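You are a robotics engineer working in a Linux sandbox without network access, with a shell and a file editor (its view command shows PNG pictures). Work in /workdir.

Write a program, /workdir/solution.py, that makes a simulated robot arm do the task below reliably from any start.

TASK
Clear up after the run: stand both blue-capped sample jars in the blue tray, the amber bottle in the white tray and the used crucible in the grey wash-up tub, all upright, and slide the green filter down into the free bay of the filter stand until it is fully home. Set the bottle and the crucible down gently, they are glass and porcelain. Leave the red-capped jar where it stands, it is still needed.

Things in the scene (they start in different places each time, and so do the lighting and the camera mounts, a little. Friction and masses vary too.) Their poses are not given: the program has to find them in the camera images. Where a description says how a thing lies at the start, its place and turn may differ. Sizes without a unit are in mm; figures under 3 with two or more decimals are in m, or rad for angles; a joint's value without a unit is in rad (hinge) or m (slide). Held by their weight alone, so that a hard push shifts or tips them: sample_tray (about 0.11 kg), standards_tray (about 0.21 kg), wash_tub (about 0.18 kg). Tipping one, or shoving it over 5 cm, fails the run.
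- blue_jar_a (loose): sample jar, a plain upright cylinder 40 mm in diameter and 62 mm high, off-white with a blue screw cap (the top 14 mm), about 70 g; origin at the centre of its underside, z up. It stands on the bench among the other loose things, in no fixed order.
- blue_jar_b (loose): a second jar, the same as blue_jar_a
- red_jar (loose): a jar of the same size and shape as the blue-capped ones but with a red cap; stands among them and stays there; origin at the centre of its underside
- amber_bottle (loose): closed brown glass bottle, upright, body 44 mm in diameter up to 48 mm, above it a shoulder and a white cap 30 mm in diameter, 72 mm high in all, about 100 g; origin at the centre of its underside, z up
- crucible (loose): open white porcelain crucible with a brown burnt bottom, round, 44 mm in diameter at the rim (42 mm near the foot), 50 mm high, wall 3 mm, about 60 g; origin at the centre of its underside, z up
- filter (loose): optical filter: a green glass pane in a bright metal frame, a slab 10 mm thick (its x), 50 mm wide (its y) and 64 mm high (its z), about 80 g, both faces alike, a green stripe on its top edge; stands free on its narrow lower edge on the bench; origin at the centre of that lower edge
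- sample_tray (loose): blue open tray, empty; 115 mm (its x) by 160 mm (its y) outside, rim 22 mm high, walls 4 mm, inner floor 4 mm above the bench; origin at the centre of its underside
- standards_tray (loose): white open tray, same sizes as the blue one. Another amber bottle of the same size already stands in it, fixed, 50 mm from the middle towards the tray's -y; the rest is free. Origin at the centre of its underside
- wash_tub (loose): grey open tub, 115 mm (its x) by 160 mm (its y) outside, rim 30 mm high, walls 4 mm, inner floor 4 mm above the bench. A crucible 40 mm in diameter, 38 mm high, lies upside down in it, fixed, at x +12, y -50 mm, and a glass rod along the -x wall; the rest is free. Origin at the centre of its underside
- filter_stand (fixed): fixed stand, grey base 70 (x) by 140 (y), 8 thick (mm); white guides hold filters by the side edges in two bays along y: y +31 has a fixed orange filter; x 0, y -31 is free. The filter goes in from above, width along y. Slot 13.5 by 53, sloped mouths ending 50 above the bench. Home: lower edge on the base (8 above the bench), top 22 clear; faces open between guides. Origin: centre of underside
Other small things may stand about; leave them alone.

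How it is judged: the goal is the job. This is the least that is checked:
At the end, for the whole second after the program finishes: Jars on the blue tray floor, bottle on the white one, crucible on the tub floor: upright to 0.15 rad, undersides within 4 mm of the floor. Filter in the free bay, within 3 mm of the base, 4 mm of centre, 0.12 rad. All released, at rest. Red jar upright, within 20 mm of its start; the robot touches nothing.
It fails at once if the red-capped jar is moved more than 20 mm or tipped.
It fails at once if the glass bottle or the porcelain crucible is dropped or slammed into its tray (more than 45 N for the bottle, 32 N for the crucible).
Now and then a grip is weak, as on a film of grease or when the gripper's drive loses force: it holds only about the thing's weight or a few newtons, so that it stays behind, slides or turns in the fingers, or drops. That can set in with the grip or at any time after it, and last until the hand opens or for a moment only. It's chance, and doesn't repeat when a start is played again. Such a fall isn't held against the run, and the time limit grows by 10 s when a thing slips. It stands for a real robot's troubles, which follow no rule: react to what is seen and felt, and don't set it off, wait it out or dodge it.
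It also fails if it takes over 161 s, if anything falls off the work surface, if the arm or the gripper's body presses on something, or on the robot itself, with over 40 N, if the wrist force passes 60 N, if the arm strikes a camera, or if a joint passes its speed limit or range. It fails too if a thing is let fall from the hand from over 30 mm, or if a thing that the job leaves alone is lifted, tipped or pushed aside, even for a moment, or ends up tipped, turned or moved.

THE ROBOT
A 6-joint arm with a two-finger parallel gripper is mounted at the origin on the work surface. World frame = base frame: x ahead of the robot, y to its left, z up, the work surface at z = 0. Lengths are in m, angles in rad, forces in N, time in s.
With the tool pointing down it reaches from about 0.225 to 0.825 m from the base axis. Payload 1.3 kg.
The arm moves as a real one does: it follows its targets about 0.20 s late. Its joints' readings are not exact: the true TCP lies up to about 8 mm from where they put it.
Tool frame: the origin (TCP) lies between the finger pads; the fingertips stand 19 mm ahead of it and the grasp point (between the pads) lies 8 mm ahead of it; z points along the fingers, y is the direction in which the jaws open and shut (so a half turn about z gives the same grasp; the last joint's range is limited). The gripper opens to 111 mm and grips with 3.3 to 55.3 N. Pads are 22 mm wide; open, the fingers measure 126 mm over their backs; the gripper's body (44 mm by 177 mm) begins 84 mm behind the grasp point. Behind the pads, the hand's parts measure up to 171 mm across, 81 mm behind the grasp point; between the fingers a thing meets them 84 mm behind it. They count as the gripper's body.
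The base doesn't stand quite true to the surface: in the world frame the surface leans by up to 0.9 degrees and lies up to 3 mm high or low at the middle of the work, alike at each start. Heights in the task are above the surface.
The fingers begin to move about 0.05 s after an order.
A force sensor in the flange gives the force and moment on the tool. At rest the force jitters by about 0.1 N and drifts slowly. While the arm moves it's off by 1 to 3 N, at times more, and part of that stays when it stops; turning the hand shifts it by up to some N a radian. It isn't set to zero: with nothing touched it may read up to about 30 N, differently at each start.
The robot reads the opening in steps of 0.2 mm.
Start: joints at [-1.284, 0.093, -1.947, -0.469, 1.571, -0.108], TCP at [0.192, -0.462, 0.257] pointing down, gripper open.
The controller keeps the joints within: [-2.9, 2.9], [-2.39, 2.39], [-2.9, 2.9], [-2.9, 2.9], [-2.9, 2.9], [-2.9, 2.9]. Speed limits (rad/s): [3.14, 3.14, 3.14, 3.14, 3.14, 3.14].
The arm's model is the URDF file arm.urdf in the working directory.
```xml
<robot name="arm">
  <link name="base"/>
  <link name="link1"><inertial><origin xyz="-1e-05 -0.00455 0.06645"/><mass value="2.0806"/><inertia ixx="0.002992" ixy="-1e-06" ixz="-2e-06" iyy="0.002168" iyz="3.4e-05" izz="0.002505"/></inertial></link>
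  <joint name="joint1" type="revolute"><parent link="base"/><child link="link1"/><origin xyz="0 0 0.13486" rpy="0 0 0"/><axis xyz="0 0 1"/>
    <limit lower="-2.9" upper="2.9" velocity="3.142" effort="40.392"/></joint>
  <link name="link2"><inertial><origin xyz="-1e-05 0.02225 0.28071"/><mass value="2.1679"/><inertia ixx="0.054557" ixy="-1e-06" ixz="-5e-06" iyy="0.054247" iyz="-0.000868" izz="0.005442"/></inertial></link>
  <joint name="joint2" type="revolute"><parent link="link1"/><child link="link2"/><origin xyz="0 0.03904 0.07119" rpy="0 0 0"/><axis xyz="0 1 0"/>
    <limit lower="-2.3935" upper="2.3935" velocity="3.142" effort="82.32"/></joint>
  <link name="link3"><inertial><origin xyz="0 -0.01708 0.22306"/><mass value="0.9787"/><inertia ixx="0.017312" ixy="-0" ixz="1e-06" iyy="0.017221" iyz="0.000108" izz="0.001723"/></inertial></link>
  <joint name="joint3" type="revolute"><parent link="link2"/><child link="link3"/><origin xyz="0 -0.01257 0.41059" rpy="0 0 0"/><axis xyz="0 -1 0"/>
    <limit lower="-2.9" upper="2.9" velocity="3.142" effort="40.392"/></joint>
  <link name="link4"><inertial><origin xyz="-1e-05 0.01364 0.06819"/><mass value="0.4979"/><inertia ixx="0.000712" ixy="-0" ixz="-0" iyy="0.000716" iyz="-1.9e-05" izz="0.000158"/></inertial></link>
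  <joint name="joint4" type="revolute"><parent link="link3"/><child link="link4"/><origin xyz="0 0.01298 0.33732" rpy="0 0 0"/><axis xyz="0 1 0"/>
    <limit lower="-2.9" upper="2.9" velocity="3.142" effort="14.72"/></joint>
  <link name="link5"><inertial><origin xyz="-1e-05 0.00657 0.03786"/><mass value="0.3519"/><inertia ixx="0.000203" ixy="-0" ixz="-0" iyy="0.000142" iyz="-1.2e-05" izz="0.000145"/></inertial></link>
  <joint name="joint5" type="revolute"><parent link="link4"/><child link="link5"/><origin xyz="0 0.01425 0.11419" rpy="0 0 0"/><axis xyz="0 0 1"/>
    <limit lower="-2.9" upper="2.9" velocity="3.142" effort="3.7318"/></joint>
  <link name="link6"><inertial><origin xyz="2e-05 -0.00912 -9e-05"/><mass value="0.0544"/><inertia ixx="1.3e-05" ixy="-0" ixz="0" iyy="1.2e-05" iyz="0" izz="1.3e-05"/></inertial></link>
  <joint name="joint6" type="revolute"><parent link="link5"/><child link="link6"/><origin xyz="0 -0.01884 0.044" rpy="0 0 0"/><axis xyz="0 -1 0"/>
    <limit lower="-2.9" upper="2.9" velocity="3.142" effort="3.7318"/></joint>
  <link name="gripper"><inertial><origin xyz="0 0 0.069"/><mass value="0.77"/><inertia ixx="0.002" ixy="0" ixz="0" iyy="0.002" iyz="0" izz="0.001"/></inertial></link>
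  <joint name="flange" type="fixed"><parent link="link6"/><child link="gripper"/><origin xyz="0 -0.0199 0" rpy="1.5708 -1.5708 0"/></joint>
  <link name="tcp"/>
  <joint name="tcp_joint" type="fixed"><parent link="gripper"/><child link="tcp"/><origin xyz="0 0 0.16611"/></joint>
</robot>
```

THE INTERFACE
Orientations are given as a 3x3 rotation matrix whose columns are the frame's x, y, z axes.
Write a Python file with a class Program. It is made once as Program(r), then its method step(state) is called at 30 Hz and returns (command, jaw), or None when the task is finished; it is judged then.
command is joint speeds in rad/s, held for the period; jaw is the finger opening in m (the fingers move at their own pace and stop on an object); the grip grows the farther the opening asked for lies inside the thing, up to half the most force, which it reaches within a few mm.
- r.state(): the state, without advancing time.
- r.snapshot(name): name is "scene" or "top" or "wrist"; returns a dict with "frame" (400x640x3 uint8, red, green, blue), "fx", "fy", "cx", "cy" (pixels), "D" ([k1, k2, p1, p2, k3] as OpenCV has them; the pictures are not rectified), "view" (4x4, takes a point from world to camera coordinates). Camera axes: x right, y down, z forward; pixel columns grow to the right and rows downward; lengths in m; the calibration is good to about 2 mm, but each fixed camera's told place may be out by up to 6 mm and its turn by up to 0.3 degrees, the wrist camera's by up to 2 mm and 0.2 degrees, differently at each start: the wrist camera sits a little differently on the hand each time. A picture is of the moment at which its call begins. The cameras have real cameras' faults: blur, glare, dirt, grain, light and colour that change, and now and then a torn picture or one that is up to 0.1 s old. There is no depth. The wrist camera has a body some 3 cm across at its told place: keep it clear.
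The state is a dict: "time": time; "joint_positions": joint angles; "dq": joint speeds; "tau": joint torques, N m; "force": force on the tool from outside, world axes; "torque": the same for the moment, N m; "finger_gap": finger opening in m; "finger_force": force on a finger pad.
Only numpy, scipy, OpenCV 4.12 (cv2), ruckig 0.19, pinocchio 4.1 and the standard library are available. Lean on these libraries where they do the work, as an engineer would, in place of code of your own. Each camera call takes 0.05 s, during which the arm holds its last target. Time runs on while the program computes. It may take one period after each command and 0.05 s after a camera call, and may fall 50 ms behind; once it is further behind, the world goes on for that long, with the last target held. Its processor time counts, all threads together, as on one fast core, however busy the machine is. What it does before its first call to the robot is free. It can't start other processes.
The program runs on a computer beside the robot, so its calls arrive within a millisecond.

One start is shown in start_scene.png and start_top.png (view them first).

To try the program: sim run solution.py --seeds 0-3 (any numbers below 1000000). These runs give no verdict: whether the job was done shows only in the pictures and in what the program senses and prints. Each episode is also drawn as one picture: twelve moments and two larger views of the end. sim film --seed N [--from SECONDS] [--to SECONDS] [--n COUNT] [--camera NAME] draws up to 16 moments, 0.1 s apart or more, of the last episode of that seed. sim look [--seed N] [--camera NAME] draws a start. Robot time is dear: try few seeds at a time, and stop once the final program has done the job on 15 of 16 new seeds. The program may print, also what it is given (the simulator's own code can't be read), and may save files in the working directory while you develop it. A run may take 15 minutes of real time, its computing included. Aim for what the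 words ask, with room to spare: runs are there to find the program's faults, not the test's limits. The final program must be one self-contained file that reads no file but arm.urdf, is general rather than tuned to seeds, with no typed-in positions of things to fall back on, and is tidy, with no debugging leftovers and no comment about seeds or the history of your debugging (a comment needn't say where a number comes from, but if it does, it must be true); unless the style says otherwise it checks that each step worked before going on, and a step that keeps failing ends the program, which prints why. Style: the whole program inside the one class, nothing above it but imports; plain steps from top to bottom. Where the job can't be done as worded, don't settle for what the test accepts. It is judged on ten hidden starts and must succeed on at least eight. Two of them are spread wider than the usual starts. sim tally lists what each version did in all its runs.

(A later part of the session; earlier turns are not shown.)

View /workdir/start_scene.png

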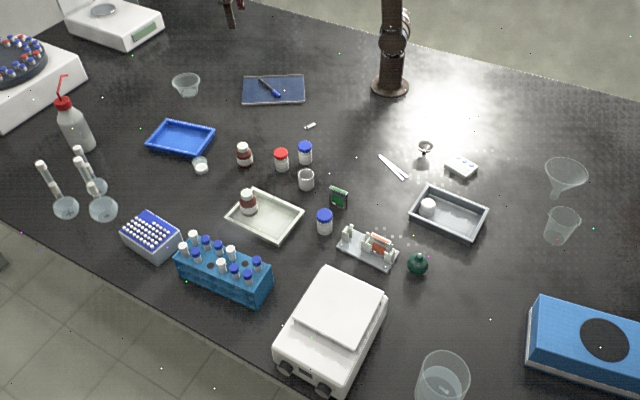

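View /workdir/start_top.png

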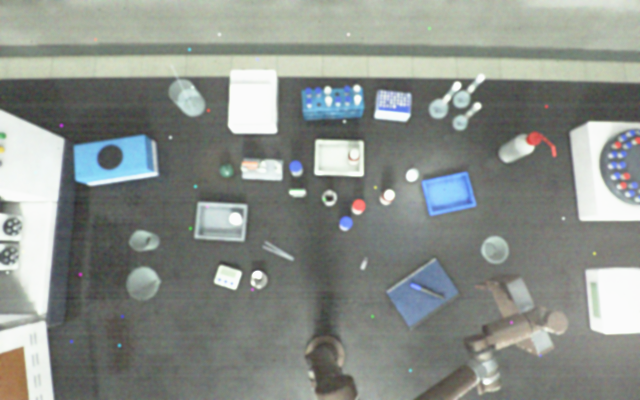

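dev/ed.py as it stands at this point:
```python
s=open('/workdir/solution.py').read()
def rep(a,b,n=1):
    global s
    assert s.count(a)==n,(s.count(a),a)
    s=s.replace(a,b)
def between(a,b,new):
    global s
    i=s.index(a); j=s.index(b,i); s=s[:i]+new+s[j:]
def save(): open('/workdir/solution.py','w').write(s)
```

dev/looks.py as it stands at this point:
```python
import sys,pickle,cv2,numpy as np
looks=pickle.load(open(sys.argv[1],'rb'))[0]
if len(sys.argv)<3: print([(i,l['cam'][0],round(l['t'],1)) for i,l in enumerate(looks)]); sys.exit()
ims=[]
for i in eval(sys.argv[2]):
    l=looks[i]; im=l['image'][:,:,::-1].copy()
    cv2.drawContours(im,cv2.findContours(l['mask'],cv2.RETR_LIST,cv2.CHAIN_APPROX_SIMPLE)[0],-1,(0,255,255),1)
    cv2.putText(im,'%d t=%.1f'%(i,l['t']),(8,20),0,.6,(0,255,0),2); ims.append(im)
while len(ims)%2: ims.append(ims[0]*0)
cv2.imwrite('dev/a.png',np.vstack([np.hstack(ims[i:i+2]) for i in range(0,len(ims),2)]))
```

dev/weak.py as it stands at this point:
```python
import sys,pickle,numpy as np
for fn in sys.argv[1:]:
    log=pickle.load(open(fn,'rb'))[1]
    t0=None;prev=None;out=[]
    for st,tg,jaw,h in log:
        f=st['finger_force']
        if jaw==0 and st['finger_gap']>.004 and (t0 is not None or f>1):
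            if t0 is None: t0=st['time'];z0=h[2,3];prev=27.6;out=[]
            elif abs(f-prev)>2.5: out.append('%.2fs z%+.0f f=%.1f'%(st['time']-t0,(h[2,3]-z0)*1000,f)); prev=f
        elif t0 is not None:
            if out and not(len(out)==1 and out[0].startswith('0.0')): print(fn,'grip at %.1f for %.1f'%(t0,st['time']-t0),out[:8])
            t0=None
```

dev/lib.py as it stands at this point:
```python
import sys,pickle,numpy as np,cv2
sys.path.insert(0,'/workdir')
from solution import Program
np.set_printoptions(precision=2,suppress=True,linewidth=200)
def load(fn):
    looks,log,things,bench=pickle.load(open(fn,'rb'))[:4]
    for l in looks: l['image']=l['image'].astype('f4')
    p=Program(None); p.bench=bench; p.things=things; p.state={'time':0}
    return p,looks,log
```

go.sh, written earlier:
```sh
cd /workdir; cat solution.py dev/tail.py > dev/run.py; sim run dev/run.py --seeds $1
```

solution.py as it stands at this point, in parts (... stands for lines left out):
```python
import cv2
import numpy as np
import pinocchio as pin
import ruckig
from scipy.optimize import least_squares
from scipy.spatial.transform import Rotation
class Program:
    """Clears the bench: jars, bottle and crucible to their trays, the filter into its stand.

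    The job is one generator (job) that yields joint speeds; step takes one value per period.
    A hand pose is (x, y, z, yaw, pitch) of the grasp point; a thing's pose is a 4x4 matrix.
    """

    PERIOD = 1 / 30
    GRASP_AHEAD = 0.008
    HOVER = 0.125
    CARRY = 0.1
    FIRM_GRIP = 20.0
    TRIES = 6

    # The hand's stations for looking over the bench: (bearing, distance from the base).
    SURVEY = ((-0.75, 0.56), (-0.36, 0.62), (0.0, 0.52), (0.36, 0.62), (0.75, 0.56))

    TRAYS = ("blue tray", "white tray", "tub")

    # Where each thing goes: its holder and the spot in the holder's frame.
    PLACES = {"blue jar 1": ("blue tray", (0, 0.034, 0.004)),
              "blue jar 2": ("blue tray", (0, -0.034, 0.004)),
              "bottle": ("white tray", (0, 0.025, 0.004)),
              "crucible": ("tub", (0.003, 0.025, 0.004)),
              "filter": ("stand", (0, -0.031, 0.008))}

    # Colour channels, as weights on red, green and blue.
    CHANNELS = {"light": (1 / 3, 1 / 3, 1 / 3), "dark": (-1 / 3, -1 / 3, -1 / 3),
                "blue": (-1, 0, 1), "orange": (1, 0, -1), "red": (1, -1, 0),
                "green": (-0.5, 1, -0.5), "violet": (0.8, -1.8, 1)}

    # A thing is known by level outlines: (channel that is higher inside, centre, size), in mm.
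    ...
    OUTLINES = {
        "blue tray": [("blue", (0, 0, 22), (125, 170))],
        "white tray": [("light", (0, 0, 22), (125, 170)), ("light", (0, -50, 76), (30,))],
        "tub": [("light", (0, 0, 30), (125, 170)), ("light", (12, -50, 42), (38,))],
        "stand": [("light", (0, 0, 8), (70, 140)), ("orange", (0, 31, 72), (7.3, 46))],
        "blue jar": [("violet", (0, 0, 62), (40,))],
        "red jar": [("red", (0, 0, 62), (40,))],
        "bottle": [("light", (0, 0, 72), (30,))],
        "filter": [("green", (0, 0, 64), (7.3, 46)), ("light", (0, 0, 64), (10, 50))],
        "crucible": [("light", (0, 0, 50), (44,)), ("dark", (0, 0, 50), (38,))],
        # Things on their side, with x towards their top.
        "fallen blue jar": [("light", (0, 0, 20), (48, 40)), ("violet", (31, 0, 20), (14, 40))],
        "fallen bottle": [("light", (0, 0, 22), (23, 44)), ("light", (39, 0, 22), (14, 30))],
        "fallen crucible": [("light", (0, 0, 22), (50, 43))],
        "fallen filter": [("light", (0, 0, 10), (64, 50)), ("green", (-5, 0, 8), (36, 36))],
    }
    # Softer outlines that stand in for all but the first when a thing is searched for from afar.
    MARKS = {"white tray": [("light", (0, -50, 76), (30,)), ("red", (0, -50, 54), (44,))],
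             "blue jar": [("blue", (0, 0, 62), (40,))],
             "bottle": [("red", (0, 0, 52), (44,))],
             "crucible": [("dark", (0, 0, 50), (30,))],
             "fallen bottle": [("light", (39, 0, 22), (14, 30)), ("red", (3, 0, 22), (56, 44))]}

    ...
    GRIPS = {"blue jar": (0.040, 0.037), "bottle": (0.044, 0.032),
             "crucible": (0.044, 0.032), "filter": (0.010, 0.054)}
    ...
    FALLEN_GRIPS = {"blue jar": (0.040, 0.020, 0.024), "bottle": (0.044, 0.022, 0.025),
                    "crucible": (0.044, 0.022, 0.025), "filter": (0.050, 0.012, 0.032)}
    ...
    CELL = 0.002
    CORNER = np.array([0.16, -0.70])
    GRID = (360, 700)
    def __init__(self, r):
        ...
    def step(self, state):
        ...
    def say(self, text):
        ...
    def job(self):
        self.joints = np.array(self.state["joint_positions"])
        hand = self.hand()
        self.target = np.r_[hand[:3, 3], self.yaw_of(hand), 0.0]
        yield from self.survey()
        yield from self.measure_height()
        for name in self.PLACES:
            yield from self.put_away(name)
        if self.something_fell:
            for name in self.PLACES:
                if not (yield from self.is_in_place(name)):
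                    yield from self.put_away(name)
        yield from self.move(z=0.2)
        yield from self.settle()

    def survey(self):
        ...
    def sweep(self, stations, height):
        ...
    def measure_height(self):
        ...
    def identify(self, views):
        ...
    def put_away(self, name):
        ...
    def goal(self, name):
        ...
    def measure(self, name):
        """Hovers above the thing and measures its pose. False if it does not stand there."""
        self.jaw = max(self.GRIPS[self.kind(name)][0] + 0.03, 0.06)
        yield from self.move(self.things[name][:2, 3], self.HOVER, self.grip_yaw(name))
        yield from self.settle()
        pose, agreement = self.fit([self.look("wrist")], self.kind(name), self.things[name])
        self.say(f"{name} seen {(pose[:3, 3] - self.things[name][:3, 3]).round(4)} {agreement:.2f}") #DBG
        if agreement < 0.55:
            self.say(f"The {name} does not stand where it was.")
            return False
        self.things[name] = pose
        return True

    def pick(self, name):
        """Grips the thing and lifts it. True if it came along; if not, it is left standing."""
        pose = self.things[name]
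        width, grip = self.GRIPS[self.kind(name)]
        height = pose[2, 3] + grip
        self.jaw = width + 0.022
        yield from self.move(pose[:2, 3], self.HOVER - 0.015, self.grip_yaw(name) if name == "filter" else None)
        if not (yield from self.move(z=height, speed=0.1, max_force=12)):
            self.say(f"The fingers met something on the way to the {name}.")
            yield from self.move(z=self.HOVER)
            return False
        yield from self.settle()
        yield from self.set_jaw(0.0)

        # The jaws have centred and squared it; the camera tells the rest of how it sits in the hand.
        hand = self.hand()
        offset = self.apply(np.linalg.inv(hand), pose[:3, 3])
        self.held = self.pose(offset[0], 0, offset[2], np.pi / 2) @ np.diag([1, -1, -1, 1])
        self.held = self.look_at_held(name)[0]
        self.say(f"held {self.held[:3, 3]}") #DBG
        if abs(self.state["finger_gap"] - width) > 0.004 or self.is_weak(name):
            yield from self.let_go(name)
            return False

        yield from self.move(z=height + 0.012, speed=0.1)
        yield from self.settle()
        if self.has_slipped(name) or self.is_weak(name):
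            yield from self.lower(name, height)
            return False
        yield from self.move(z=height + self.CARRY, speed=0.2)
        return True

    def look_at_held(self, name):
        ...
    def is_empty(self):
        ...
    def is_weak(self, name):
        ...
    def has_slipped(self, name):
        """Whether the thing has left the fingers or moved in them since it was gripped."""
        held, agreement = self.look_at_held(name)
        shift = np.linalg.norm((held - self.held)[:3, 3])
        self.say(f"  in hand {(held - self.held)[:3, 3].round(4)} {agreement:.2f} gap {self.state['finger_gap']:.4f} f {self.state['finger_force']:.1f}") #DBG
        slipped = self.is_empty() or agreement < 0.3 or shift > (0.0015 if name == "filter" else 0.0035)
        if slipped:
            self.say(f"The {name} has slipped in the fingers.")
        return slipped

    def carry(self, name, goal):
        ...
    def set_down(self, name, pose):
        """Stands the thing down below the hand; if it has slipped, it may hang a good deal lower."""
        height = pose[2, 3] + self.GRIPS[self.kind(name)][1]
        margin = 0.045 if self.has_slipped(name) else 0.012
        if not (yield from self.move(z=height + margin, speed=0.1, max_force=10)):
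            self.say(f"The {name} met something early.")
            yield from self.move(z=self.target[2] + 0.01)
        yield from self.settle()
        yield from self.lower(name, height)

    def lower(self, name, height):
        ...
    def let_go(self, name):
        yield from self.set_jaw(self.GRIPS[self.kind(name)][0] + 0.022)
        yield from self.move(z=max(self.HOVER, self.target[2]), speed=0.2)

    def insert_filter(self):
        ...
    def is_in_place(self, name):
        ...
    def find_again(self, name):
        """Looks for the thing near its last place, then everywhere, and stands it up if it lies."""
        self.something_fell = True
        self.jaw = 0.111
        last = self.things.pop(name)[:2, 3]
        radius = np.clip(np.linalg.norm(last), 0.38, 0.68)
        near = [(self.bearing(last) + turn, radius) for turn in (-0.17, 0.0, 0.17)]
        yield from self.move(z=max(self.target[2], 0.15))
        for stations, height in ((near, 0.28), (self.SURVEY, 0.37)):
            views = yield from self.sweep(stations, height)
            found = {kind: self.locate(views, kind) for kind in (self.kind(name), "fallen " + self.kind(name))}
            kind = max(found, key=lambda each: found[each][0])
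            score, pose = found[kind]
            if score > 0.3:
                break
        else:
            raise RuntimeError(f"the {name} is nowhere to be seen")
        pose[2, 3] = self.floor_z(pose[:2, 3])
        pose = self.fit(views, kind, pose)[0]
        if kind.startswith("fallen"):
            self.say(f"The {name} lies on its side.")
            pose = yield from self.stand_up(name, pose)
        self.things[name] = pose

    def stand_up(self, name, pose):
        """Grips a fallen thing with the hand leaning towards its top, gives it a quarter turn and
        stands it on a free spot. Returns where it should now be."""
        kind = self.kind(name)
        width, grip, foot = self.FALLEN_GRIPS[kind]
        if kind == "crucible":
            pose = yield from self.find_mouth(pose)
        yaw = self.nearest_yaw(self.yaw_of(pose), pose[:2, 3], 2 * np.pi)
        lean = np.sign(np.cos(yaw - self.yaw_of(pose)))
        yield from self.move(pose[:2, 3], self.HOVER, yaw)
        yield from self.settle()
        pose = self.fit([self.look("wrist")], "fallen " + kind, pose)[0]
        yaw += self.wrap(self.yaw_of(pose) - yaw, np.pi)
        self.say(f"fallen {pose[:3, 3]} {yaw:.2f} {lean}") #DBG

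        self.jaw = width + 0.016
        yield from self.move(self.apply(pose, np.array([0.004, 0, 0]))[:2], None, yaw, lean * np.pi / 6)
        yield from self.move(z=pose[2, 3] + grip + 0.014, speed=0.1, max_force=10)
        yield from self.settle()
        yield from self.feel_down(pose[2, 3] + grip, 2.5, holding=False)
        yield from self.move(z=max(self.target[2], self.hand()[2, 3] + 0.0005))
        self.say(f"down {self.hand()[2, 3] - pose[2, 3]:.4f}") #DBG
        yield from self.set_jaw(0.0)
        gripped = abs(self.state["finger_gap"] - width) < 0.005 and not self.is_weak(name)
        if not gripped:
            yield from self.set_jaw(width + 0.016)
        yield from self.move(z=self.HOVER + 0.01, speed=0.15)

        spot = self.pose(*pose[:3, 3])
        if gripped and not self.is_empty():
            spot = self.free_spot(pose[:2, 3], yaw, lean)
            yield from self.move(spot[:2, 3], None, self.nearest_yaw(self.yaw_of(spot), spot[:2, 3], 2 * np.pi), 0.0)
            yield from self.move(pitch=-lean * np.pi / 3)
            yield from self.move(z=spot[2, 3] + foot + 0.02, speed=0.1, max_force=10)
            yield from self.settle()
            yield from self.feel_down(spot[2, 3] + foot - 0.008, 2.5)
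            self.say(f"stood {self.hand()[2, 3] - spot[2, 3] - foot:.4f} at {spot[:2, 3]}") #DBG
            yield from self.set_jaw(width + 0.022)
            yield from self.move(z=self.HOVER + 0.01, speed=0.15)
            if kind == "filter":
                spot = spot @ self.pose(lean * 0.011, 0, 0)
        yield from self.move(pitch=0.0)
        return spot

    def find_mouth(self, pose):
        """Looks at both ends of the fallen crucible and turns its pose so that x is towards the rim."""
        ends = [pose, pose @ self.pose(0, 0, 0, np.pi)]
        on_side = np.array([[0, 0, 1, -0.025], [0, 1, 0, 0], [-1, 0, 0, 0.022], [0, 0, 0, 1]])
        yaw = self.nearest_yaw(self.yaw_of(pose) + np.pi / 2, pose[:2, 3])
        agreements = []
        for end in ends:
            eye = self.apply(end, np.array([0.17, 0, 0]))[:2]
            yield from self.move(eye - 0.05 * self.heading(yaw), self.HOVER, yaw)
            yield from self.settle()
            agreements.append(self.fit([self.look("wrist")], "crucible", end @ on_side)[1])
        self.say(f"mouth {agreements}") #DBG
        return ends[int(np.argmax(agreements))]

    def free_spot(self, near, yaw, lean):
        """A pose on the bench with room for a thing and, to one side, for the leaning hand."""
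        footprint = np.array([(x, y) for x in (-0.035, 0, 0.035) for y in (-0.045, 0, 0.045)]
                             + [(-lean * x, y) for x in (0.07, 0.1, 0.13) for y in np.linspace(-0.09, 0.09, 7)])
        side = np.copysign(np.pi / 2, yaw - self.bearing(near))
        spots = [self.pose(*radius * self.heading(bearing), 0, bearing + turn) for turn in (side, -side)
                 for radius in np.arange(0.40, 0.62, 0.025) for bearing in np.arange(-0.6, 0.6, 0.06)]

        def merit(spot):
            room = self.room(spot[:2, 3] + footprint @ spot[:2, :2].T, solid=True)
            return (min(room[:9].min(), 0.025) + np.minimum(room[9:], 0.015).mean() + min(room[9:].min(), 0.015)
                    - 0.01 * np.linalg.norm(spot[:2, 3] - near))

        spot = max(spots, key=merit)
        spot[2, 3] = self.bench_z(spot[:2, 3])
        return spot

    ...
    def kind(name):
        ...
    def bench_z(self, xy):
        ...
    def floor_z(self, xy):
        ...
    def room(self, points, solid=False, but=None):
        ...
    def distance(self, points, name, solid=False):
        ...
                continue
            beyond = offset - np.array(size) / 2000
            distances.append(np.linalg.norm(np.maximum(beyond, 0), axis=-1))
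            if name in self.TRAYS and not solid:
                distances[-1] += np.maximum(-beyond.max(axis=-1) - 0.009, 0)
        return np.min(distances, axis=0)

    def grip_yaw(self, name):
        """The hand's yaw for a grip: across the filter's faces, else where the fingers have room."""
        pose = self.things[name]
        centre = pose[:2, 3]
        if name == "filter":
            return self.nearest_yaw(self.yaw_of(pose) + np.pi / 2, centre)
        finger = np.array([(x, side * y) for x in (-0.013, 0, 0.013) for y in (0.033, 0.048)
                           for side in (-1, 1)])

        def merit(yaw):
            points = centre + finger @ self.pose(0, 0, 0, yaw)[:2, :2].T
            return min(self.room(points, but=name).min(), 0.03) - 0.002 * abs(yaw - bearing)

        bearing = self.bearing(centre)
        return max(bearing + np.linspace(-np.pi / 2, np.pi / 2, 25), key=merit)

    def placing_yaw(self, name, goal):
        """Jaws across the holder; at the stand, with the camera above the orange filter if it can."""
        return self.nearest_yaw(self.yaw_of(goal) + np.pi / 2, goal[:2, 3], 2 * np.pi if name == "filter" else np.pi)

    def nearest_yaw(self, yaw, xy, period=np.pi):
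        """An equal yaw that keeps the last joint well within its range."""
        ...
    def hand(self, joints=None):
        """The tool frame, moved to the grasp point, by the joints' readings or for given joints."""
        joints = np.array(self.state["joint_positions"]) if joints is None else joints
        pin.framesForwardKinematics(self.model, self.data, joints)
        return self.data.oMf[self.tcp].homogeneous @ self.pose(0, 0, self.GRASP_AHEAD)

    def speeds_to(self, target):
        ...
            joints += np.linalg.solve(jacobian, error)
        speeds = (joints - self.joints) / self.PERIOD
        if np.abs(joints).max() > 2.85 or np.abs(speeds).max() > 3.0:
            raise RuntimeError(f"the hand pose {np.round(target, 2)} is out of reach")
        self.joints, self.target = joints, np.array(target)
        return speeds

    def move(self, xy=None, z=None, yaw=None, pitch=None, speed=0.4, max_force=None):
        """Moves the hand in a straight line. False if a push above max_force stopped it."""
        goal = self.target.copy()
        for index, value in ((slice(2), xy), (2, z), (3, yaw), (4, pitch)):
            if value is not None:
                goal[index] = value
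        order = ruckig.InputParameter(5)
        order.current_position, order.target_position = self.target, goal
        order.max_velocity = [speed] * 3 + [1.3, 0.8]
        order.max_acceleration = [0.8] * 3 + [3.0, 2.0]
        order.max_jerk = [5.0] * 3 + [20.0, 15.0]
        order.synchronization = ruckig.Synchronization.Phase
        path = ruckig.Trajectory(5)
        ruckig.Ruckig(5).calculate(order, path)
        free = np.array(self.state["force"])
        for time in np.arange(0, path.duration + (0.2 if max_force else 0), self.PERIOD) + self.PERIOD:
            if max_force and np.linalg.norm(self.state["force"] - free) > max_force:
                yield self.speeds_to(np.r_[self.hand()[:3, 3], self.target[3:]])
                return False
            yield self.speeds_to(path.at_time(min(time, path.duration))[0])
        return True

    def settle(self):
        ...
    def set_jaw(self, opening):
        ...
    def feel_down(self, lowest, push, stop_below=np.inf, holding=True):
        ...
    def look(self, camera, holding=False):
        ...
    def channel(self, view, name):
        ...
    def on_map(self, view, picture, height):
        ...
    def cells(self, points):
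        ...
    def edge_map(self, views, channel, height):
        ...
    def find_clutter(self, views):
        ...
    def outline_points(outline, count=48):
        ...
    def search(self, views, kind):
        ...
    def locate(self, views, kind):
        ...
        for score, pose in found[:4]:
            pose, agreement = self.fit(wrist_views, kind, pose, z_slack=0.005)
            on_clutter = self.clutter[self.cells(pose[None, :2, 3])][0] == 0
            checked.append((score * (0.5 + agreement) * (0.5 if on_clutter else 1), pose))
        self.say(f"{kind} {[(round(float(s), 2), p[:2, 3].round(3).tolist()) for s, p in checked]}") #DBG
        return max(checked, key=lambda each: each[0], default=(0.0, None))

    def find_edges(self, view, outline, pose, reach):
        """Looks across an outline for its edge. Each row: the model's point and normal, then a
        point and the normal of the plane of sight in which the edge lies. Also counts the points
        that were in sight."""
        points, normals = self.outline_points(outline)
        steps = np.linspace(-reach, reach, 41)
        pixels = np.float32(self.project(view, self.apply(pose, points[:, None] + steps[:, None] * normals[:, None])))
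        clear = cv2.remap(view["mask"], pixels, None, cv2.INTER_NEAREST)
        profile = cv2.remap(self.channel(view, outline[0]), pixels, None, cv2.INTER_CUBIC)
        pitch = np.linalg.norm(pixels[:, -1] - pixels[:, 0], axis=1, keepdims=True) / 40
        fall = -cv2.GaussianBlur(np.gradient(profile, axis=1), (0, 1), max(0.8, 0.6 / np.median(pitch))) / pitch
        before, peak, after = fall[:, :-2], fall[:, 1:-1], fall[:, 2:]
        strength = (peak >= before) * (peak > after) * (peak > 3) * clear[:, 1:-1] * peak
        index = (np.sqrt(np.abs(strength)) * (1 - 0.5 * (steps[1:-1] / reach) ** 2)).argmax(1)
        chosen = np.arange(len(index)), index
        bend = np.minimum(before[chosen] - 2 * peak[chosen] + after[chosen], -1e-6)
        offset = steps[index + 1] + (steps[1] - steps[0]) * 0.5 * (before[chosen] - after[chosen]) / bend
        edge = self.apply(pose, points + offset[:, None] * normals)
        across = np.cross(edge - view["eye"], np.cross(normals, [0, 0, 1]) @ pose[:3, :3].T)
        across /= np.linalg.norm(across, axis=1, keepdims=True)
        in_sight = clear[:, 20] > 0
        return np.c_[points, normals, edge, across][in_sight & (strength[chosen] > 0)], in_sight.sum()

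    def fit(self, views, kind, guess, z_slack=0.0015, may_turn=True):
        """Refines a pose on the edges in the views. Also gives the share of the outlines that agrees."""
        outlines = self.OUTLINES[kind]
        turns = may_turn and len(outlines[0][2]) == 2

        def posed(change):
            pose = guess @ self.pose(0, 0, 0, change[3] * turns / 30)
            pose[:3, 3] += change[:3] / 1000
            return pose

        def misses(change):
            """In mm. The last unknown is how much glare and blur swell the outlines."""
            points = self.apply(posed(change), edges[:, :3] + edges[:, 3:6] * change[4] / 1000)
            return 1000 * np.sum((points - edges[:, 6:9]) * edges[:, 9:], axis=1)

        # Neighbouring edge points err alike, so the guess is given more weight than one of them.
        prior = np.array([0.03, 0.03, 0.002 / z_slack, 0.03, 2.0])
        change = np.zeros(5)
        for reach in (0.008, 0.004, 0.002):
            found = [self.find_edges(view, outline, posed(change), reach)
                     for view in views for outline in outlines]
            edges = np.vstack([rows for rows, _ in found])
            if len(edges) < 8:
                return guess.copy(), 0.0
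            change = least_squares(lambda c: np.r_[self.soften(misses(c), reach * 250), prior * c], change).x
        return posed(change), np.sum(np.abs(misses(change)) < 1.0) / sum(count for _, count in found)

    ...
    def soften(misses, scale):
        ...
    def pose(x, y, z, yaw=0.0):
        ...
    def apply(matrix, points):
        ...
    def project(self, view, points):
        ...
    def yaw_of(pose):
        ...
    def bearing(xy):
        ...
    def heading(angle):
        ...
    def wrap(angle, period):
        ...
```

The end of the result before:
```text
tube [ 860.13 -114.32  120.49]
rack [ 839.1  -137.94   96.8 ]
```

```bash
cd /workdir/dev; python - <<'E'
from ed import *
between('    def find_mouth','    def free_spot','''    def find_mouth(self, pose):
        """Looks at both ends of the fallen crucible and turns its pose so that x is towards the
        open one, which is the darker."""
        ends = [pose, pose @ self.pose(0, 0, 0, np.pi)]
        face = np.array([(0.025, y, z) for y in (-0.008, 0, 0.008) for z in (0.02, 0.026, 0.032)])
        yaw = self.nearest_yaw(self.yaw_of(pose) + np.pi / 2, pose[:2, 3])
        shades = []
        for end in ends:
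            yield from self.move(end[:2, 3] + 0.14 * end[:2, 0] - 0.05 * self.heading(yaw), self.HOVER, yaw)
            yield from self.settle()
            view = self.look("wrist")
            pixels = np.float32(self.project(view, self.apply(end, face)))[None]
            shades.append(cv2.remap(self.channel(view, "light"), pixels, None, cv2.INTER_LINEAR).mean())
        self.say(f"mouth {shades}") #DBG
        return ends[int(np.argmin(shades))]

''')
rep('''        for name in self.PLACES:
            yield from self.put_away(name)
        if self''','''        waiting = list(self.PLACES)
        while waiting:
            name = max(waiting, key=lambda each: min(self.finger_room(each, self.grip_yaw(each)), 0.012))
            yield from self.put_away(name)
            waiting.remove(name)
        if self''')
rep('''{"blue jar 1": ("blue tray", (0, 0.034, 0.004)),
''','''{"filter": ("stand", (0, -0.031, 0.008)),
              "blue jar 1": ("blue tray", (0, 0.034, 0.004)),
''')
rep(''',
              "filter": ("stand", (0, -0.031, 0.008))}''','}')
between('    def grip_yaw','    def placing_yaw','''    def finger_room(self, name, yaw):
        """How far the open fingers keep from everything else when they go down around a thing."""
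        half = self.GRIPS[self.kind(name)][0] / 2
        fingers = np.array([(x, side * (half + y)) for x in (-0.013, 0, 0.013) for y in (0.011, 0.027)
                            for side in (-1, 1)])
        points = self.things[name][:2, 3] + fingers @ self.pose(0, 0, 0, yaw)[:2, :2].T
        return self.room(points, but=name).min()

    def grip_yaw(self, name):
        """The hand's yaw for a grip: across the filter's faces, else where the fingers have room."""
        pose = self.things[name]
        if name == "filter":
            return self.nearest_yaw(self.yaw_of(pose) + np.pi / 2, pose[:2, 3])
        yaws = self.bearing(pose[:2, 3]) + np.linspace(-np.pi / 2, np.pi / 2, 25)
        return max(yaws, key=lambda yaw: min(self.finger_room(name, yaw), 0.025) - 0.002 * abs(yaw - self.target[3]))

''')
rep('''        yield from self.move(self.things[name][:2, 3], self.HOVER, self.grip_yaw(name))''','''        yield from self.move(self.things[name][:2, 3], self.HOVER, self.grip_yaw(name), pitch=0.0)''')
rep('''        yield from self.move(pitch=0.0)
''','')
rep('''2 * np.pi), 0.0)
            yield from self.move(pitch=-lean * np.pi / 3)
''','''2 * np.pi),
                                 -lean * np.pi / 3)
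''')
rep("        return self.nearest_yaw(self.yaw_of(goal) + np.pi / 2, goal[:2, 3], 2 * np.pi if name == \"filter\" else np.pi)",
'''        yaw = self.yaw_of(goal) + np.pi / 2
        if name != "filter":
            yaw = self.target[3] + self.wrap(yaw - self.target[3], np.pi)
        return self.nearest_yaw(yaw, goal[:2, 3], 2 * np.pi)''')
rep('''speed=0.4, max_force''','speed=0.5, max_force')
rep('''        order.max_velocity = [speed] * 3 + [1.3, 0.8]
        order.max_acceleration = [0.8] * 3 + [3.0, 2.0]
        order.max_jerk = [5.0] * 3 + [20.0, 15.0]
''','''        order.max_velocity = [speed] * 3 + [1.5, 1.0]
        order.max_acceleration = [1.2] * 3 + [4.0, 3.0]
        order.max_jerk = [10.0] * 3 + [30.0, 20.0]
''')
rep('else 0.012\n','else 0.008\n')
rep('height + self.CARRY, speed=0.2','height + self.CARRY, speed=0.25')
rep('self.target[2]), speed=0.2)','self.target[2]), speed=0.25)')
rep('height + margin, speed=0.1,','height + margin, speed=0.13,')
rep('grip + 0.014, speed','grip + 0.01, speed')
rep('foot + 0.02, speed','foot + 0.012, speed')
rep('''        yield from self.move(z=max(self.target[2], 0.15))
''','''        yield from self.move(z=max(self.target[2], 0.15), pitch=0.0)
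''')
save()
E
cd ..; time bash dev/go.sh 12-15 f | grep -v '9\.. s\] .* \[(\|8\.. s\] .* \[('
```

```text
seed 12: ran (93.7 s, 3.78 s of it while the program computed)
  peaks (forces smoothed over 0.04 s; joint_speed as a share of its limit): {'wrist_N': 7.48, 'joint_speed': 0.61}
  printed:
    dev/data/f_1bb5.pkl
    [  9.3 s] bench [ 0.0128 -0.0098 -0.0087]
    [ 15.8 s] rise 0.0066 0.89
    [ 18.1 s] filter seen [-0.0006  0.0007 -0.0001] 1.00
    [ 20.2 s] held [-0.0004  0.0002  0.0541]
    [ 21.1 s]   in hand [-0.     -0.0001 -0.    ] 0.89 gap 0.0099 f 27.6
    [ 24.1 s]   in hand [0. 0. 0.] 0.96 gap 0.0099 f 27.6
    [ 24.2 s] stand [ 0.4684 -0.3861  0.0154] 0.88 miss [0.0003 0.0018] -0.000
    [ 25.4 s] stand [ 0.4684 -0.3859  0.0154] 0.96 miss [0.     0.0004] 0.002
    [ 29.8 s] touch 0.0019 moved [ 0.0013 -0.0015]
    [ 31.5 s] filter placed [ 0.0009 -0.001   0.0001] 0.98
    [ 31.5 s] The filter is in place.
    [ 33.2 s] blue jar 1 seen [-0.     0.002 -0.   ] 0.98
    [ 35.6 s] held [ 0.0019 -0.0009  0.037 ]
    [ 36.5 s]   in hand [ 0.005  -0.0024  0.0001] 0.76 gap 0.0398 f 6.9
    [ 36.5 s] The blue jar 1 has slipped in the fingers.
    [ 39.1 s] touch -0.0056
    [ 40.9 s] blue jar 1 seen [-0.0006  0.0006 -0.    ] 0.98
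    [ 43.2 s] held [ 0.0018 -0.0014  0.0371]
    [ 44.1 s]   in hand [ 0.0002  0.0001 -0.0002] 0.81 gap 0.0393 f 27.5
    [ 47.2 s]   in hand [-0.0012 -0.0011 -0.0001] 0.59 gap 0.0393 f 27.5
    [ 50.3 s] touch -0.0002
    [ 52.0 s] blue jar 1 placed [ 0.0018  0.001  -0.    ] 0.88
    [ 52.0 s] The blue jar 1 is in place.
    [ 53.5 s] blue jar 2 seen [-0.0014  0.0019 -0.    ] 0.98
    [ 55.9 s] held [ 0.002  -0.0009  0.037 ]
    [ 56.8 s]   in hand [-0.0001 -0.0001 -0.0001] 0.75 gap 0.0393 f 27.6
    [ 59.2 s]   in hand [ 0.0001 -0.0001 -0.0002] 0.81 gap 0.0393 f 27.6
    [ 62.0 s] touch 0.0006
    [ 63.7 s] blue jar 2 placed [ 0.     -0.0002 -0.    ] 0.85
    [ 63.7 s] The blue jar 2 is in place.
    [ 66.4 s] bottle seen [ 0.0004 -0.0001 -0.0001] 1.00
    [ 68.7 s] held [-0.0008 -0.0001  0.0323]
    [ 69.7 s]   in hand [-0.0002 -0.      0.0001] 1.00 gap 0.0433 f 27.7
    [ 73.7 s]   in hand [0.0003 0.0004 0.0001] 0.91 gap 0.0433 f 27.7
    [ 76.5 s] touch 0.0012
    [ 78.2 s] bottle placed [ 0.0006  0.0005 -0.0001] 0.98
    [ 78.2 s] The bottle is in place.
    [ 80.7 s] crucible seen [-0.0002  0.0003 -0.    ] 0.97
    [ 83.0 s] held [-0.0004 -0.0005  0.0322]
    [ 84.0 s]   in hand [-0.0001 -0.0002  0.    ] 0.84 gap 0.0429 f 27.6
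    [ 86.7 s]   in hand [0.0002 0.0001 0.0001] 0.71 gap 0.0429 f 27.6
    [ 89.6 s] touch 0.0005
    [ 91.3 s] crucible placed [ 0.0016 -0.0008 -0.    ] 0.97
    [ 91.3 s] The crucible is in place.
    [ 92.4 s] Job done.
seed 13: ran (86.66 s, 4.03 s of it while the program computed)
  peaks (forces smoothed over 0.04 s; joint_speed as a share of its limit): {'wrist_N': 7.4, 'joint_speed': 0.55}
  printed:
    dev/data/f_67c8.pkl
    [  9.2 s] bench [ 0.0158 -0.0115 -0.0102]
    [ 15.0 s] rise 0.0056 0.88
    [ 17.2 s] filter seen [0.001  0.0008 0.    ] 1.00
    [ 19.2 s] held [-0.0012  0.0013  0.0541]
    [ 20.2 s]   in hand [-0.  0. -0.] 0.92 gap 0.0099 f 27.6
    [ 23.6 s]   in hand [-0.0005  0.      0.    ] 1.00 gap 0.0099 f 27.6
    [ 23.8 s] stand [0.4969 0.3201 0.0072] 0.88 miss [-0.0021  0.0022] 0.001
    [ 25.0 s] stand [0.4965 0.32   0.0072] 0.91 miss [-0.0003 -0.0007] 0.001
    [ 29.5 s] touch 0.0021 moved [ 0.001  -0.0003]
    [ 31.2 s] filter placed [0.0008 0.0006 0.    ] 0.96
    [ 31.2 s] The filter is in place.
    [ 32.7 s] blue jar 1 seen [-0.     0.003  0.   ] 1.00
    [ 35.0 s] held [0.0008 0.0007 0.0371]
    [ 36.0 s]   in hand [ 0.0001 -0.0002 -0.0001] 0.72 gap 0.0393 f 27.5
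    [ 38.5 s]   in hand [-0.0012 -0.0016 -0.0001] 0.47 gap 0.0393 f 27.5
    [ 41.5 s] touch -0.0008
    [ 43.2 s] blue jar 1 placed [ 0.0023  0.0001 -0.    ] 0.83
    [ 43.2 s] The blue jar 1 is in place.
    [ 44.8 s] blue jar 2 seen [0.0003 0.0031 0.    ] 0.96
    [ 47.1 s] held [0.0013 0.001  0.0372]
    [ 47.1 s] The grip on the blue jar 2 is weak (2 N).
    [ 48.9 s] blue jar 2 seen [0.0012 0.0001 0.    ] 0.98
    [ 51.2 s] held [0.0012 0.0012 0.0371]
    [ 52.2 s]   in hand [ 0.0003 -0.0005 -0.0001] 0.70 gap 0.0393 f 27.7
    [ 54.5 s]   in hand [-0.0003  0.0001 -0.    ] 0.62 gap 0.0393 f 27.7
    [ 57.3 s] touch 0.0001
    [ 59.0 s] blue jar 2 placed [ 0.0015  0.0002 -0.    ] 0.83
    [ 59.0 s] The blue jar 2 is in place.
    [ 60.8 s] bottle seen [ 0.0026  0.0018 -0.    ] 0.96
    [ 63.2 s] held [0.0007 0.0005 0.0321]
    [ 64.1 s]   in hand [ 0.0001 -0.0001 -0.    ] 0.95 gap 0.0433 f 27.5
    [ 67.4 s]   in hand [-0.0013 -0.001  -0.    ] 0.74 gap 0.0433 f 27.5
    [ 70.3 s] touch -0.0010
    [ 72.0 s] bottle placed [0.0018 0.0026 0.    ] 0.75
    [ 72.0 s] The bottle is in place.
    [ 73.6 s] crucible seen [-0.0002  0.0026  0.    ] 0.96
    [ 75.9 s] held [0.0005 0.0009 0.0322]
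    [ 76.9 s]   in hand [ 0.0002 -0.0001 -0.    ] 0.87 gap 0.0422 f 27.6
    [ 79.8 s]   in hand [ 0.0004  0.0004 -0.    ] 0.78 gap 0.0422 f 27.6
    [ 82.6 s] touch 0.0007
    [ 84.3 s] crucible placed [ 0.0025 -0.0009  0.    ] 0.97
    [ 84.3 s] The crucible is in place.
    [ 85.4 s] Job done.
seed 14: ran (94.84 s, 4.03 s of it while the program computed)
  peaks (forces smoothed over 0.04 s; joint_speed as a share of its limit): {'wrist_N': 5.19, 'joint_speed': 0.76}
  printed:
    dev/data/f_5ced.pkl
    [  9.2 s] bench [ 0.0223 -0.002  -0.0142]
    [ 15.1 s] rise 0.0018 0.91
    [ 16.7 s] blue jar 1 seen [ 0.0003 -0.0006  0.0001] 0.88
    [ 19.0 s] held [0.001  0.0007 0.037 ]
    [ 20.0 s]   in hand [-0.0001 -0.0003 -0.0002] 0.62 gap 0.0393 f 27.5
    [ 22.5 s]   in hand [ 0.0002 -0.0012 -0.0001] 0.45 gap 0.0393 f 27.5
    [ 25.4 s] touch 0.0001
    [ 27.1 s] blue jar 1 placed [0.0017 0.0002 0.    ] 0.90
    [ 27.1 s] The blue jar 1 is in place.
    [ 29.9 s] blue jar 2 seen [-0.0003  0.0003  0.    ] 0.98
    [ 32.2 s] held [-0.001   0.0011  0.037 ]
    [ 33.2 s]   in hand [-0.0025  0.0004 -0.    ] 0.79 gap 0.0396 f 16.0
    [ 33.2 s] The grip on the blue jar 2 is weak (16 N).
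    [ 35.1 s] touch -0.0000
    [ 36.9 s] blue jar 2 seen [-0.0004 -0.0008  0.0001] 0.94
    [ 39.2 s] held [-0.0019  0.0019  0.037 ]
    [ 40.2 s]   in hand [-0.0011 -0.0004 -0.    ] 0.92 gap 0.0393 f 27.6
    [ 43.3 s]   in hand [-0.0008  0.0005 -0.    ] 0.73 gap 0.0393 f 27.6
    [ 46.2 s] touch 0.0002
    [ 47.9 s] blue jar 2 placed [ 0.0003 -0.0018  0.    ] 0.94
    [ 47.9 s] The blue jar 2 is in place.
    [ 50.3 s] bottle seen [-0.0018 -0.0001 -0.    ] 1.00
    [ 52.7 s] held [-0.0022  0.001   0.0322]
    [ 53.8 s]   in hand [-0.  0.  0.] 0.97 gap 0.0433 f 27.6
    [ 57.1 s]   in hand [ 0.0001  0.0004 -0.    ] 0.97 gap 0.0433 f 27.6
    [ 59.4 s] touch 0.0044
    [ 61.1 s] bottle placed [-0.0018  0.001  -0.    ] 0.94
    [ 61.1 s] The bottle is in place.
    [ 63.2 s] crucible seen [-0.      0.0026  0.0001] 0.99
    [ 65.6 s] held [-0.0012  0.0018  0.032 ]
    [ 66.6 s]   in hand [ 0.0001  0.0001 -0.0002] 0.94 gap 0.0433 f 27.6
    [ 70.8 s]   in hand [ 0.0003 -0.0007 -0.0001] 0.75 gap 0.0433 f 27.6
    [ 73.8 s] touch -0.0003
    [ 75.6 s] crucible placed [0.0017 0.0016 0.0001] 0.98
    [ 75.6 s] The crucible is in place.
    [ 78.0 s] filter seen [-0.0022  0.0016  0.    ] 0.96
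    [ 80.2 s] held [-0.0009  0.0015  0.0541]
    [ 81.1 s]   in hand [-0.      0.0001 -0.    ] 0.91 gap 0.0099 f 27.6
    [ 84.4 s]   in hand [ 0.0003 -0.0002 -0.    ] 0.79 gap 0.0099 f 27.6
    [ 84.5 s] stand [0.6131 0.0801 0.009 ] 0.90 miss [-0.002   0.0015] -0.001
    [ 85.6 s] stand [0.6129 0.0802 0.009 ] 0.88 miss [-0.0005  0.0005] 0.004
    [ 90.7 s] touch -0.0008 moved [ 0.0008 -0.0024]
    [ 92.5 s] filter placed [-0.0003 -0.0002  0.0001] 0.97
    [ 92.5 s] The filter is in place.
    [ 93.5 s] Job done.
seed 15: ran (96.42 s, 3.98 s of it while the program computed)
  peaks (forces smoothed over 0.04 s; joint_speed as a share of its limit): {'wrist_N': 5.25, 'joint_speed': 0.74}
  printed:
    dev/data/f_3609.pkl
    [  9.3 s] bench [ 0.0139 -0.0111 -0.0079]
    [ 15.2 s] rise -0.0008 0.78
    [ 17.2 s] filter seen [-0.0038 -0.0006  0.0001] 1.00
    [ 19.3 s] held [-0.0004 -0.0011  0.0542]
    [ 20.4 s]   in hand [-0.     -0.0001 -0.    ] 0.64 gap 0.0099 f 27.6
    [ 23.5 s]   in hand [ 0.0001  0.0003 -0.    ] 0.91 gap 0.0099 f 27.6
    [ 23.7 s] stand [0.6966 0.1003 0.0075] 0.80 miss [0.0006 0.0028] 0.005
    [ 24.8 s] stand [0.6963 0.1006 0.0075] 0.91 miss [-0.0004 -0.0011] 0.002
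    [ 29.6 s] touch 0.0013 moved [ 0.0017 -0.0025]
    [ 31.4 s] filter placed [ 0.0006 -0.0015  0.0001] 0.98
    [ 31.4 s] The filter is in place.
    [ 32.9 s] blue jar 1 seen [-0.0016 -0.0028  0.0001] 0.73
    [ 35.2 s] held [ 0.0007 -0.0014  0.0371]
    [ 36.3 s]   in hand [ 0.0001  0.0001 -0.0001] 0.42 gap 0.0393 f 27.6
    [ 39.3 s]   in hand [ 0.0011 -0.0014 -0.0002] 0.44 gap 0.0393 f 27.5
    [ 42.0 s] touch 0.0017
    [ 43.8 s] blue jar 1 placed [0.001  0.0018 0.0001] 0.56
    [ 43.8 s] The blue jar 1 is in place.
    [ 45.2 s] blue jar 2 seen [-0.0013 -0.0019  0.0001] 0.85
    [ 47.6 s] held [ 0.0006 -0.0026  0.0371]
    [ 48.6 s]   in hand [ 0.0006 -0.0002 -0.0001] 0.34 gap 0.0393 f 27.5
    [ 51.5 s]   in hand [-0.001   0.0009 -0.0002] 0.44 gap 0.0393 f 27.5
    [ 54.3 s] touch 0.0008
    [ 56.0 s] blue jar 2 placed [0.0006 0.0008 0.0001] 0.67
    [ 56.0 s] The blue jar 2 is in place.
    [ 58.3 s] bottle seen [-0.0019 -0.0029  0.0001] 0.81
    [ 60.7 s] held [-0.0001 -0.0015  0.0321]
    [ 61.8 s]   in hand [ 0.0001 -0.0002 -0.0001] 0.75 gap 0.0433 f 27.6
    [ 64.1 s]   in hand [ 0.0009 -0.0002 -0.    ] 0.65 gap 0.0433 f 27.6
    [ 66.9 s] touch 0.0005
    [ 68.7 s] bottle placed [-0.0008  0.0006  0.0001] 0.60
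    [ 68.7 s] The bottle is in place.
    [ 71.0 s] crucible seen [-0.0021 -0.0024  0.0001] 0.96
    [ 73.4 s] held [-0.0003 -0.0011  0.032 ]
    [ 73.4 s] The grip on the crucible is weak (11 N).
    [ 75.2 s] crucible seen [-0.0009 -0.0001  0.0001] 0.95
    [ 77.6 s] held [-0.0002 -0.0011  0.032 ]
    [ 77.6 s] The grip on the crucible is weak (4 N).
    [ 79.3 s] crucible seen [-0.0009  0.0002  0.0001] 0.98
    [ 81.7 s] held [-0.0002 -0.0009  0.0319]
    [ 81.7 s] The grip on the crucible is weak (3 N).
    [ 83.5 s] crucible seen [-0.0013 -0.0025  0.0001] 0.98
    [ 85.9 s] held [ 0.0001 -0.0011  0.032 ]
    [ 87.0 s]   in hand [ 0.0001 -0.0002 -0.0002] 0.77 gap 0.0420 f 27.6
    [ 89.5 s]   in hand [-0.     -0.0003 -0.0002] 0.67 gap 0.0420 f 27.6
    [ 92.4 s] touch 0.0005
    [ 94.1 s] crucible placed [ 0.0007 -0.0003  0.0001] 0.99
    [ 94.1 s] The crucible is in place.
    [ 95.1 s] Job done.
seed 12 drawn, picture: /workdir/pics/film_19_12.png
seed 13 drawn, picture: /workdir/pics/film_19_13.png
seed 14 drawn, picture: /workdir/pics/film_19_14.png
seed 15 drawn, picture: /workdir/pics/film_19_15.png
4 run

real	2m3.948s
user	0m0.039s
sys	0m0.007s
```

```bash
cd /workdir; python dev/looks.py dev/data/f_3609.pkl; python dev/looks.py dev/data/f_3609.pkl [6,14,20,21,22,28]; python dev/weak.py dev/data/f_*.pkl dev/data/e_*.pkl
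```

View /workdir/dev/a.png

```text
[(0, 't', 0.0), (1, 'w', 1.8), (2, 'w', 3.4), (3, 'w', 5.1), (4, 'w', 7.2), (5, 'w', 9.3), (6, 'w', 15.2), (7, 'w', 17.2), (8, 'w', 19.3), (9, 'w', 20.4), (10, 'w', 23.5), (11, 'w', 23.7), (12, 'w', 24.8), (13, 'w', 31.4), (14, 'w', 32.9), (15, 'w', 35.2), (16, 'w', 36.3), (17, 'w', 39.3), (18, 'w', 43.8), (19, 'w', 45.2), (20, 'w', 47.6), (21, 'w', 48.6), (22, 'w', 51.5), (23, 'w', 56.0), (24, 'w', 58.3), (25, 'w', 60.7), (26, 'w', 61.8), (27, 'w', 64.1), (28, 'w', 68.7), (29, 'w', 71.0), (30, 'w', 73.4), (31, 'w', 75.2), (32, 'w', 77.6), (33, 'w', 79.3), (34, 'w', 81.7), (35, 'w', 83.5), (36, 'w', 85.9), (37, 'w', 87.0), (38, 'w', 89.5), (39, 'w', 94.1)]
dev/data/f_1bb5.pkl grip at 35.3 for 3.8 ['0.32s z+0 f=20.8', '0.35s z-0 f=9.1']
dev/data/f_5ced.pkl grip at 31.9 for 3.1 ['0.45s z-0 f=23.5', '0.48s z-0 f=17.6']
dev/data/e_3ee3.pkl grip at 129.9 for 8.9 ['0.03s z-0 f=2.5', '0.20s z-0 f=27.7']
dev/data/e_84db.pkl grip at 145.0 for 3.1 ['1.27s z+12 f=5.0', '1.80s z+13 f=27.7']
```

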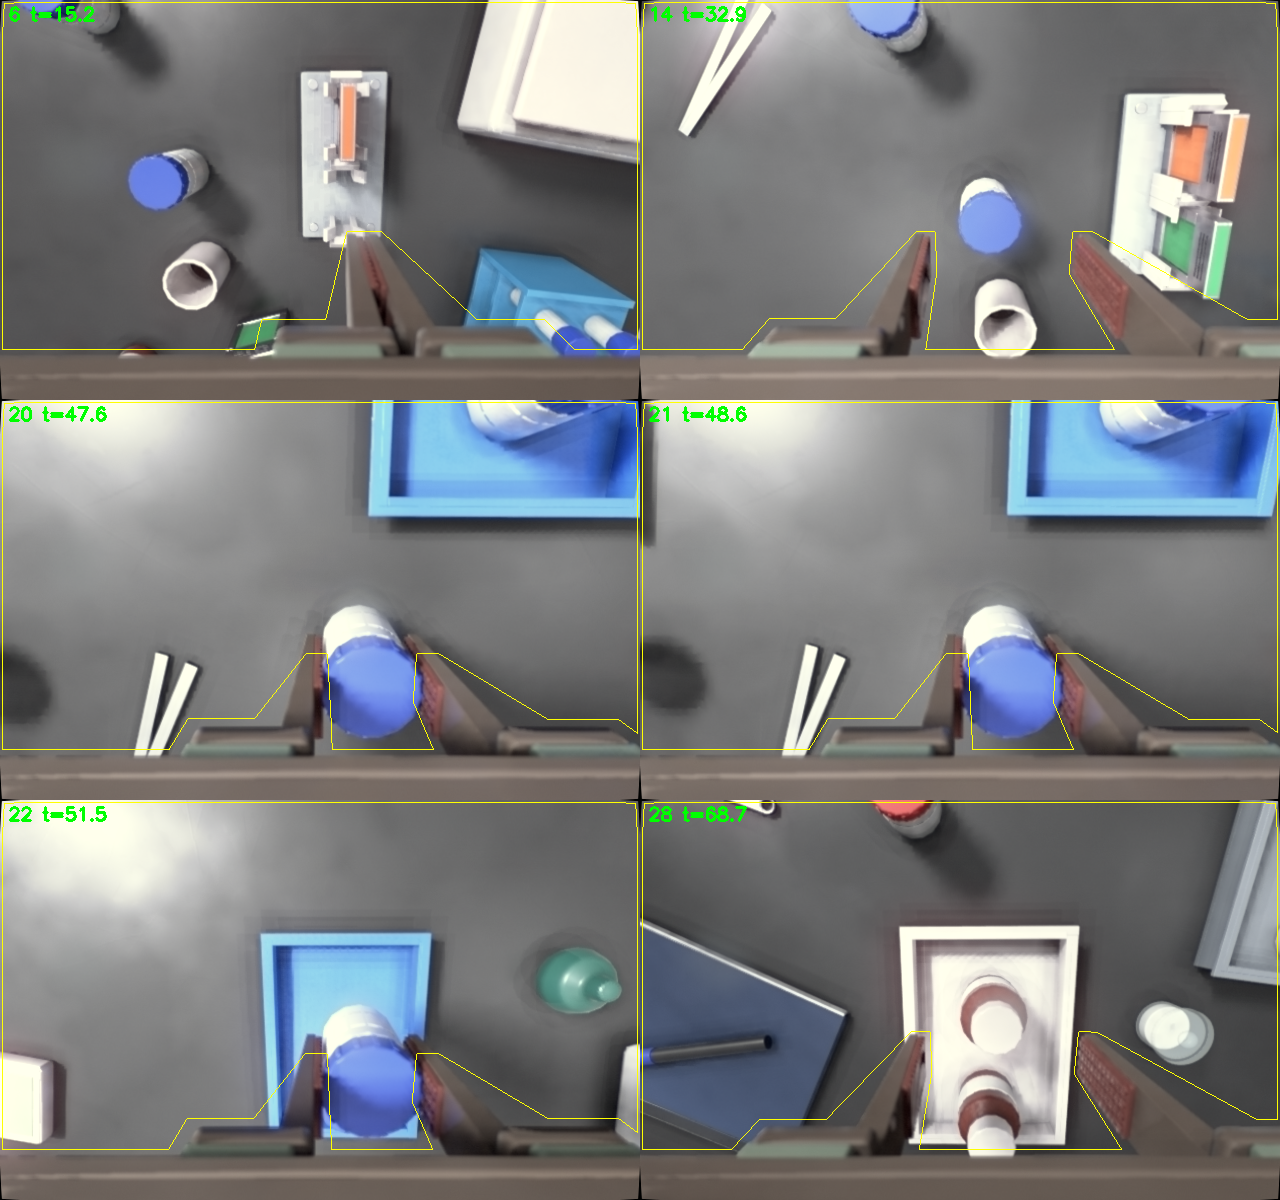

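```bash
cd /workdir; cat > dev/t10.py <<'E'
from lib import *
import glob
R={}
for fn in glob.glob('dev/data/[bef]_*.pkl'):
    p,L,log=load(fn)
    for l in L[7:]:
        h=l['hand']
        if abs(h[2,3]-.125)>.004 and not .035<l['gap']<.046: continue
        if .065<l['gap']<.078:
            sc={k:p.fit([l],k,p.pose(h[0,3],h[1,3],p.floor_z(h[:2,3])+(.005 if 'b_' in fn else 0)))[1] for k in('blue jar','bottle','crucible','filter')}
            k=max(sc,key=sc.get); R.setdefault(k,[]).append(sc[k]); R.setdefault('wrong',[]).append(sorted(sc.values())[-2])
            R.setdefault('empty',[]).append(max(p.fit([l],k,p.pose(h[0,3]+.03,h[1,3]+.03,p.floor_z(h[:2,3])))[1] for k in sc))
        elif .035<l['gap']<.041 and 'b_' not in fn:
            R.setdefault('heldjar',[]).append(p.fit([l],'blue jar',p.pose(h[0,3],h[1,3],h[2,3]-.037))[1])
for k,v in R.items(): print(k,len(v),np.sort(v)[:6],np.median(v).round(2),np.sort(v)[-4:])
E
python dev/t10.py; cd dev; python - <<'E'
from ed import *
rep('''    # Softer outlines''','''    # A cap has one colour down its side, so towards the camera its outline is this much lower.
    CAP_DEPTHS = {"blue jar": 0.014, "red jar": 0.014, "bottle": 0.014}
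    # Softer outlines''')
rep('def find_edges(self, view, outline, pose, reach):','def find_edges(self, view, outline, pose, reach, depth):')
rep('''        steps = np.linspace(-reach, reach, 41)
''','''        eye = self.apply(np.linalg.inv(pose), view["eye"])
        points[np.sum((eye - points) * normals, axis=1) > 0, 2] -= depth
        steps = np.linspace(-reach, reach, 41)
''')
rep('posed(change), reach)\n','posed(change), reach, self.CAP_DEPTHS.get(kind, 0.0))\n')
rep('''        return posed(change), np.sum(np.abs(misses(change)) < 1.0) / sum(count for _, count in found)
''','''        # An edge found elsewhere counts against the pose in full, a stretch without contrast by half.
        in_sight = sum(count for _, count in found)
        return posed(change), 2 * np.sum(np.abs(misses(change)) < 1.0) / (in_sight + len(edges))
''')
between('        for time in np.arange(0, path.duration','        return True\n\n    def settle','''        time, pace = 0.0, 1.0
        while time < path.duration + (self.LAG if max_force else 0):
            if max_force and np.linalg.norm(self.state["force"] - free) > max_force:
                yield self.speeds_to(np.r_[self.hand()[:3, 3], self.target[3:]])
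                return False
            time += pace * self.PERIOD
            speeds = self.speeds_to(path.at_time(min(time, path.duration))[0])
            pace = min(1.0, pace * self.JOINT_SPEED / max(np.abs(speeds).max(), 1e-6))
            yield speeds
''')
rep('''    GRASP_AHEAD''' + ''' = 0.008
''','''    LAG = 0.2
    JOINT_SPEED = 1.9
    GRASP_AHEAD = 0.008
''')
rep('TRIES = 6','TRIES = 8')
rep('else 0.008\n','else 0.01\n')
rep('self.held = self.look_at_held(name)[0]','self.held, self.held_agreement = self.look_at_held(name)')
rep('''        slipped = self.is_empty() or agreement < 0.3 or shift > (0.0015 if name == "filter" else 0.0035)
''','''        slipped = (self.is_empty() or agreement < 0.4 * self.held_agreement
                   or shift > (0.0015 if name == "filter" else 0.0035))
''')
save()
E
cd ..; echo; python dev/t10.py
```

```text
blue jar 42 [0.29 0.56 0.69 0.71 0.71 0.77] 0.92 [0.98 1.   1.   1.  ]
wrong 95 [0.23 0.23 0.23 0.25 0.27 0.27] 0.4 [0.83 0.9  0.94 0.94]
empty 95 [0.   0.06 0.07 0.07 0.08 0.08] 0.21 [0.48 0.48 0.56 0.56]
bottle 21 [0.65 0.71 0.75 0.77 0.79 0.92] 0.96 [1. 1. 1. 1.]
crucible 25 [0.85 0.85 0.89 0.92 0.92 0.93] 0.96 [0.99 1.   1.   1.  ]
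filter 7 [0.8  0.88 0.9  0.92 0.94 0.96] 0.92 [0.92 0.94 0.96 0.98]
heldjar 43 [0.33 0.41 0.42 0.44 0.5  0.5 ] 0.71 [0.9  0.91 0.91 0.94]

blue jar 41 [0.76 0.83 0.84 0.84 0.84 0.85] 0.92 [0.97 0.97 0.97 0.98]
wrong 95 [0.35 0.37 0.42 0.43 0.43 0.43] 0.56 [0.8  0.8  0.81 0.81]
empty 95 [0.   0.11 0.13 0.13 0.13 0.15] 0.33 [0.59 0.62 0.68 0.68]
bottle 22 [0.72 0.85 0.85 0.97 0.98 0.98] 0.99 [1. 1. 1. 1.]
crucible 25 [0.9  0.92 0.94 0.94 0.94 0.94] 0.97 [0.99 1.   1.   1.  ]
filter 7 [0.85 0.9  0.94 0.94 0.96 0.98] 0.94 [0.94 0.96 0.98 0.99]
heldjar 43 [0.31 0.69 0.74 0.78 0.8  0.81] 0.97 [1. 1. 1. 1.]
```

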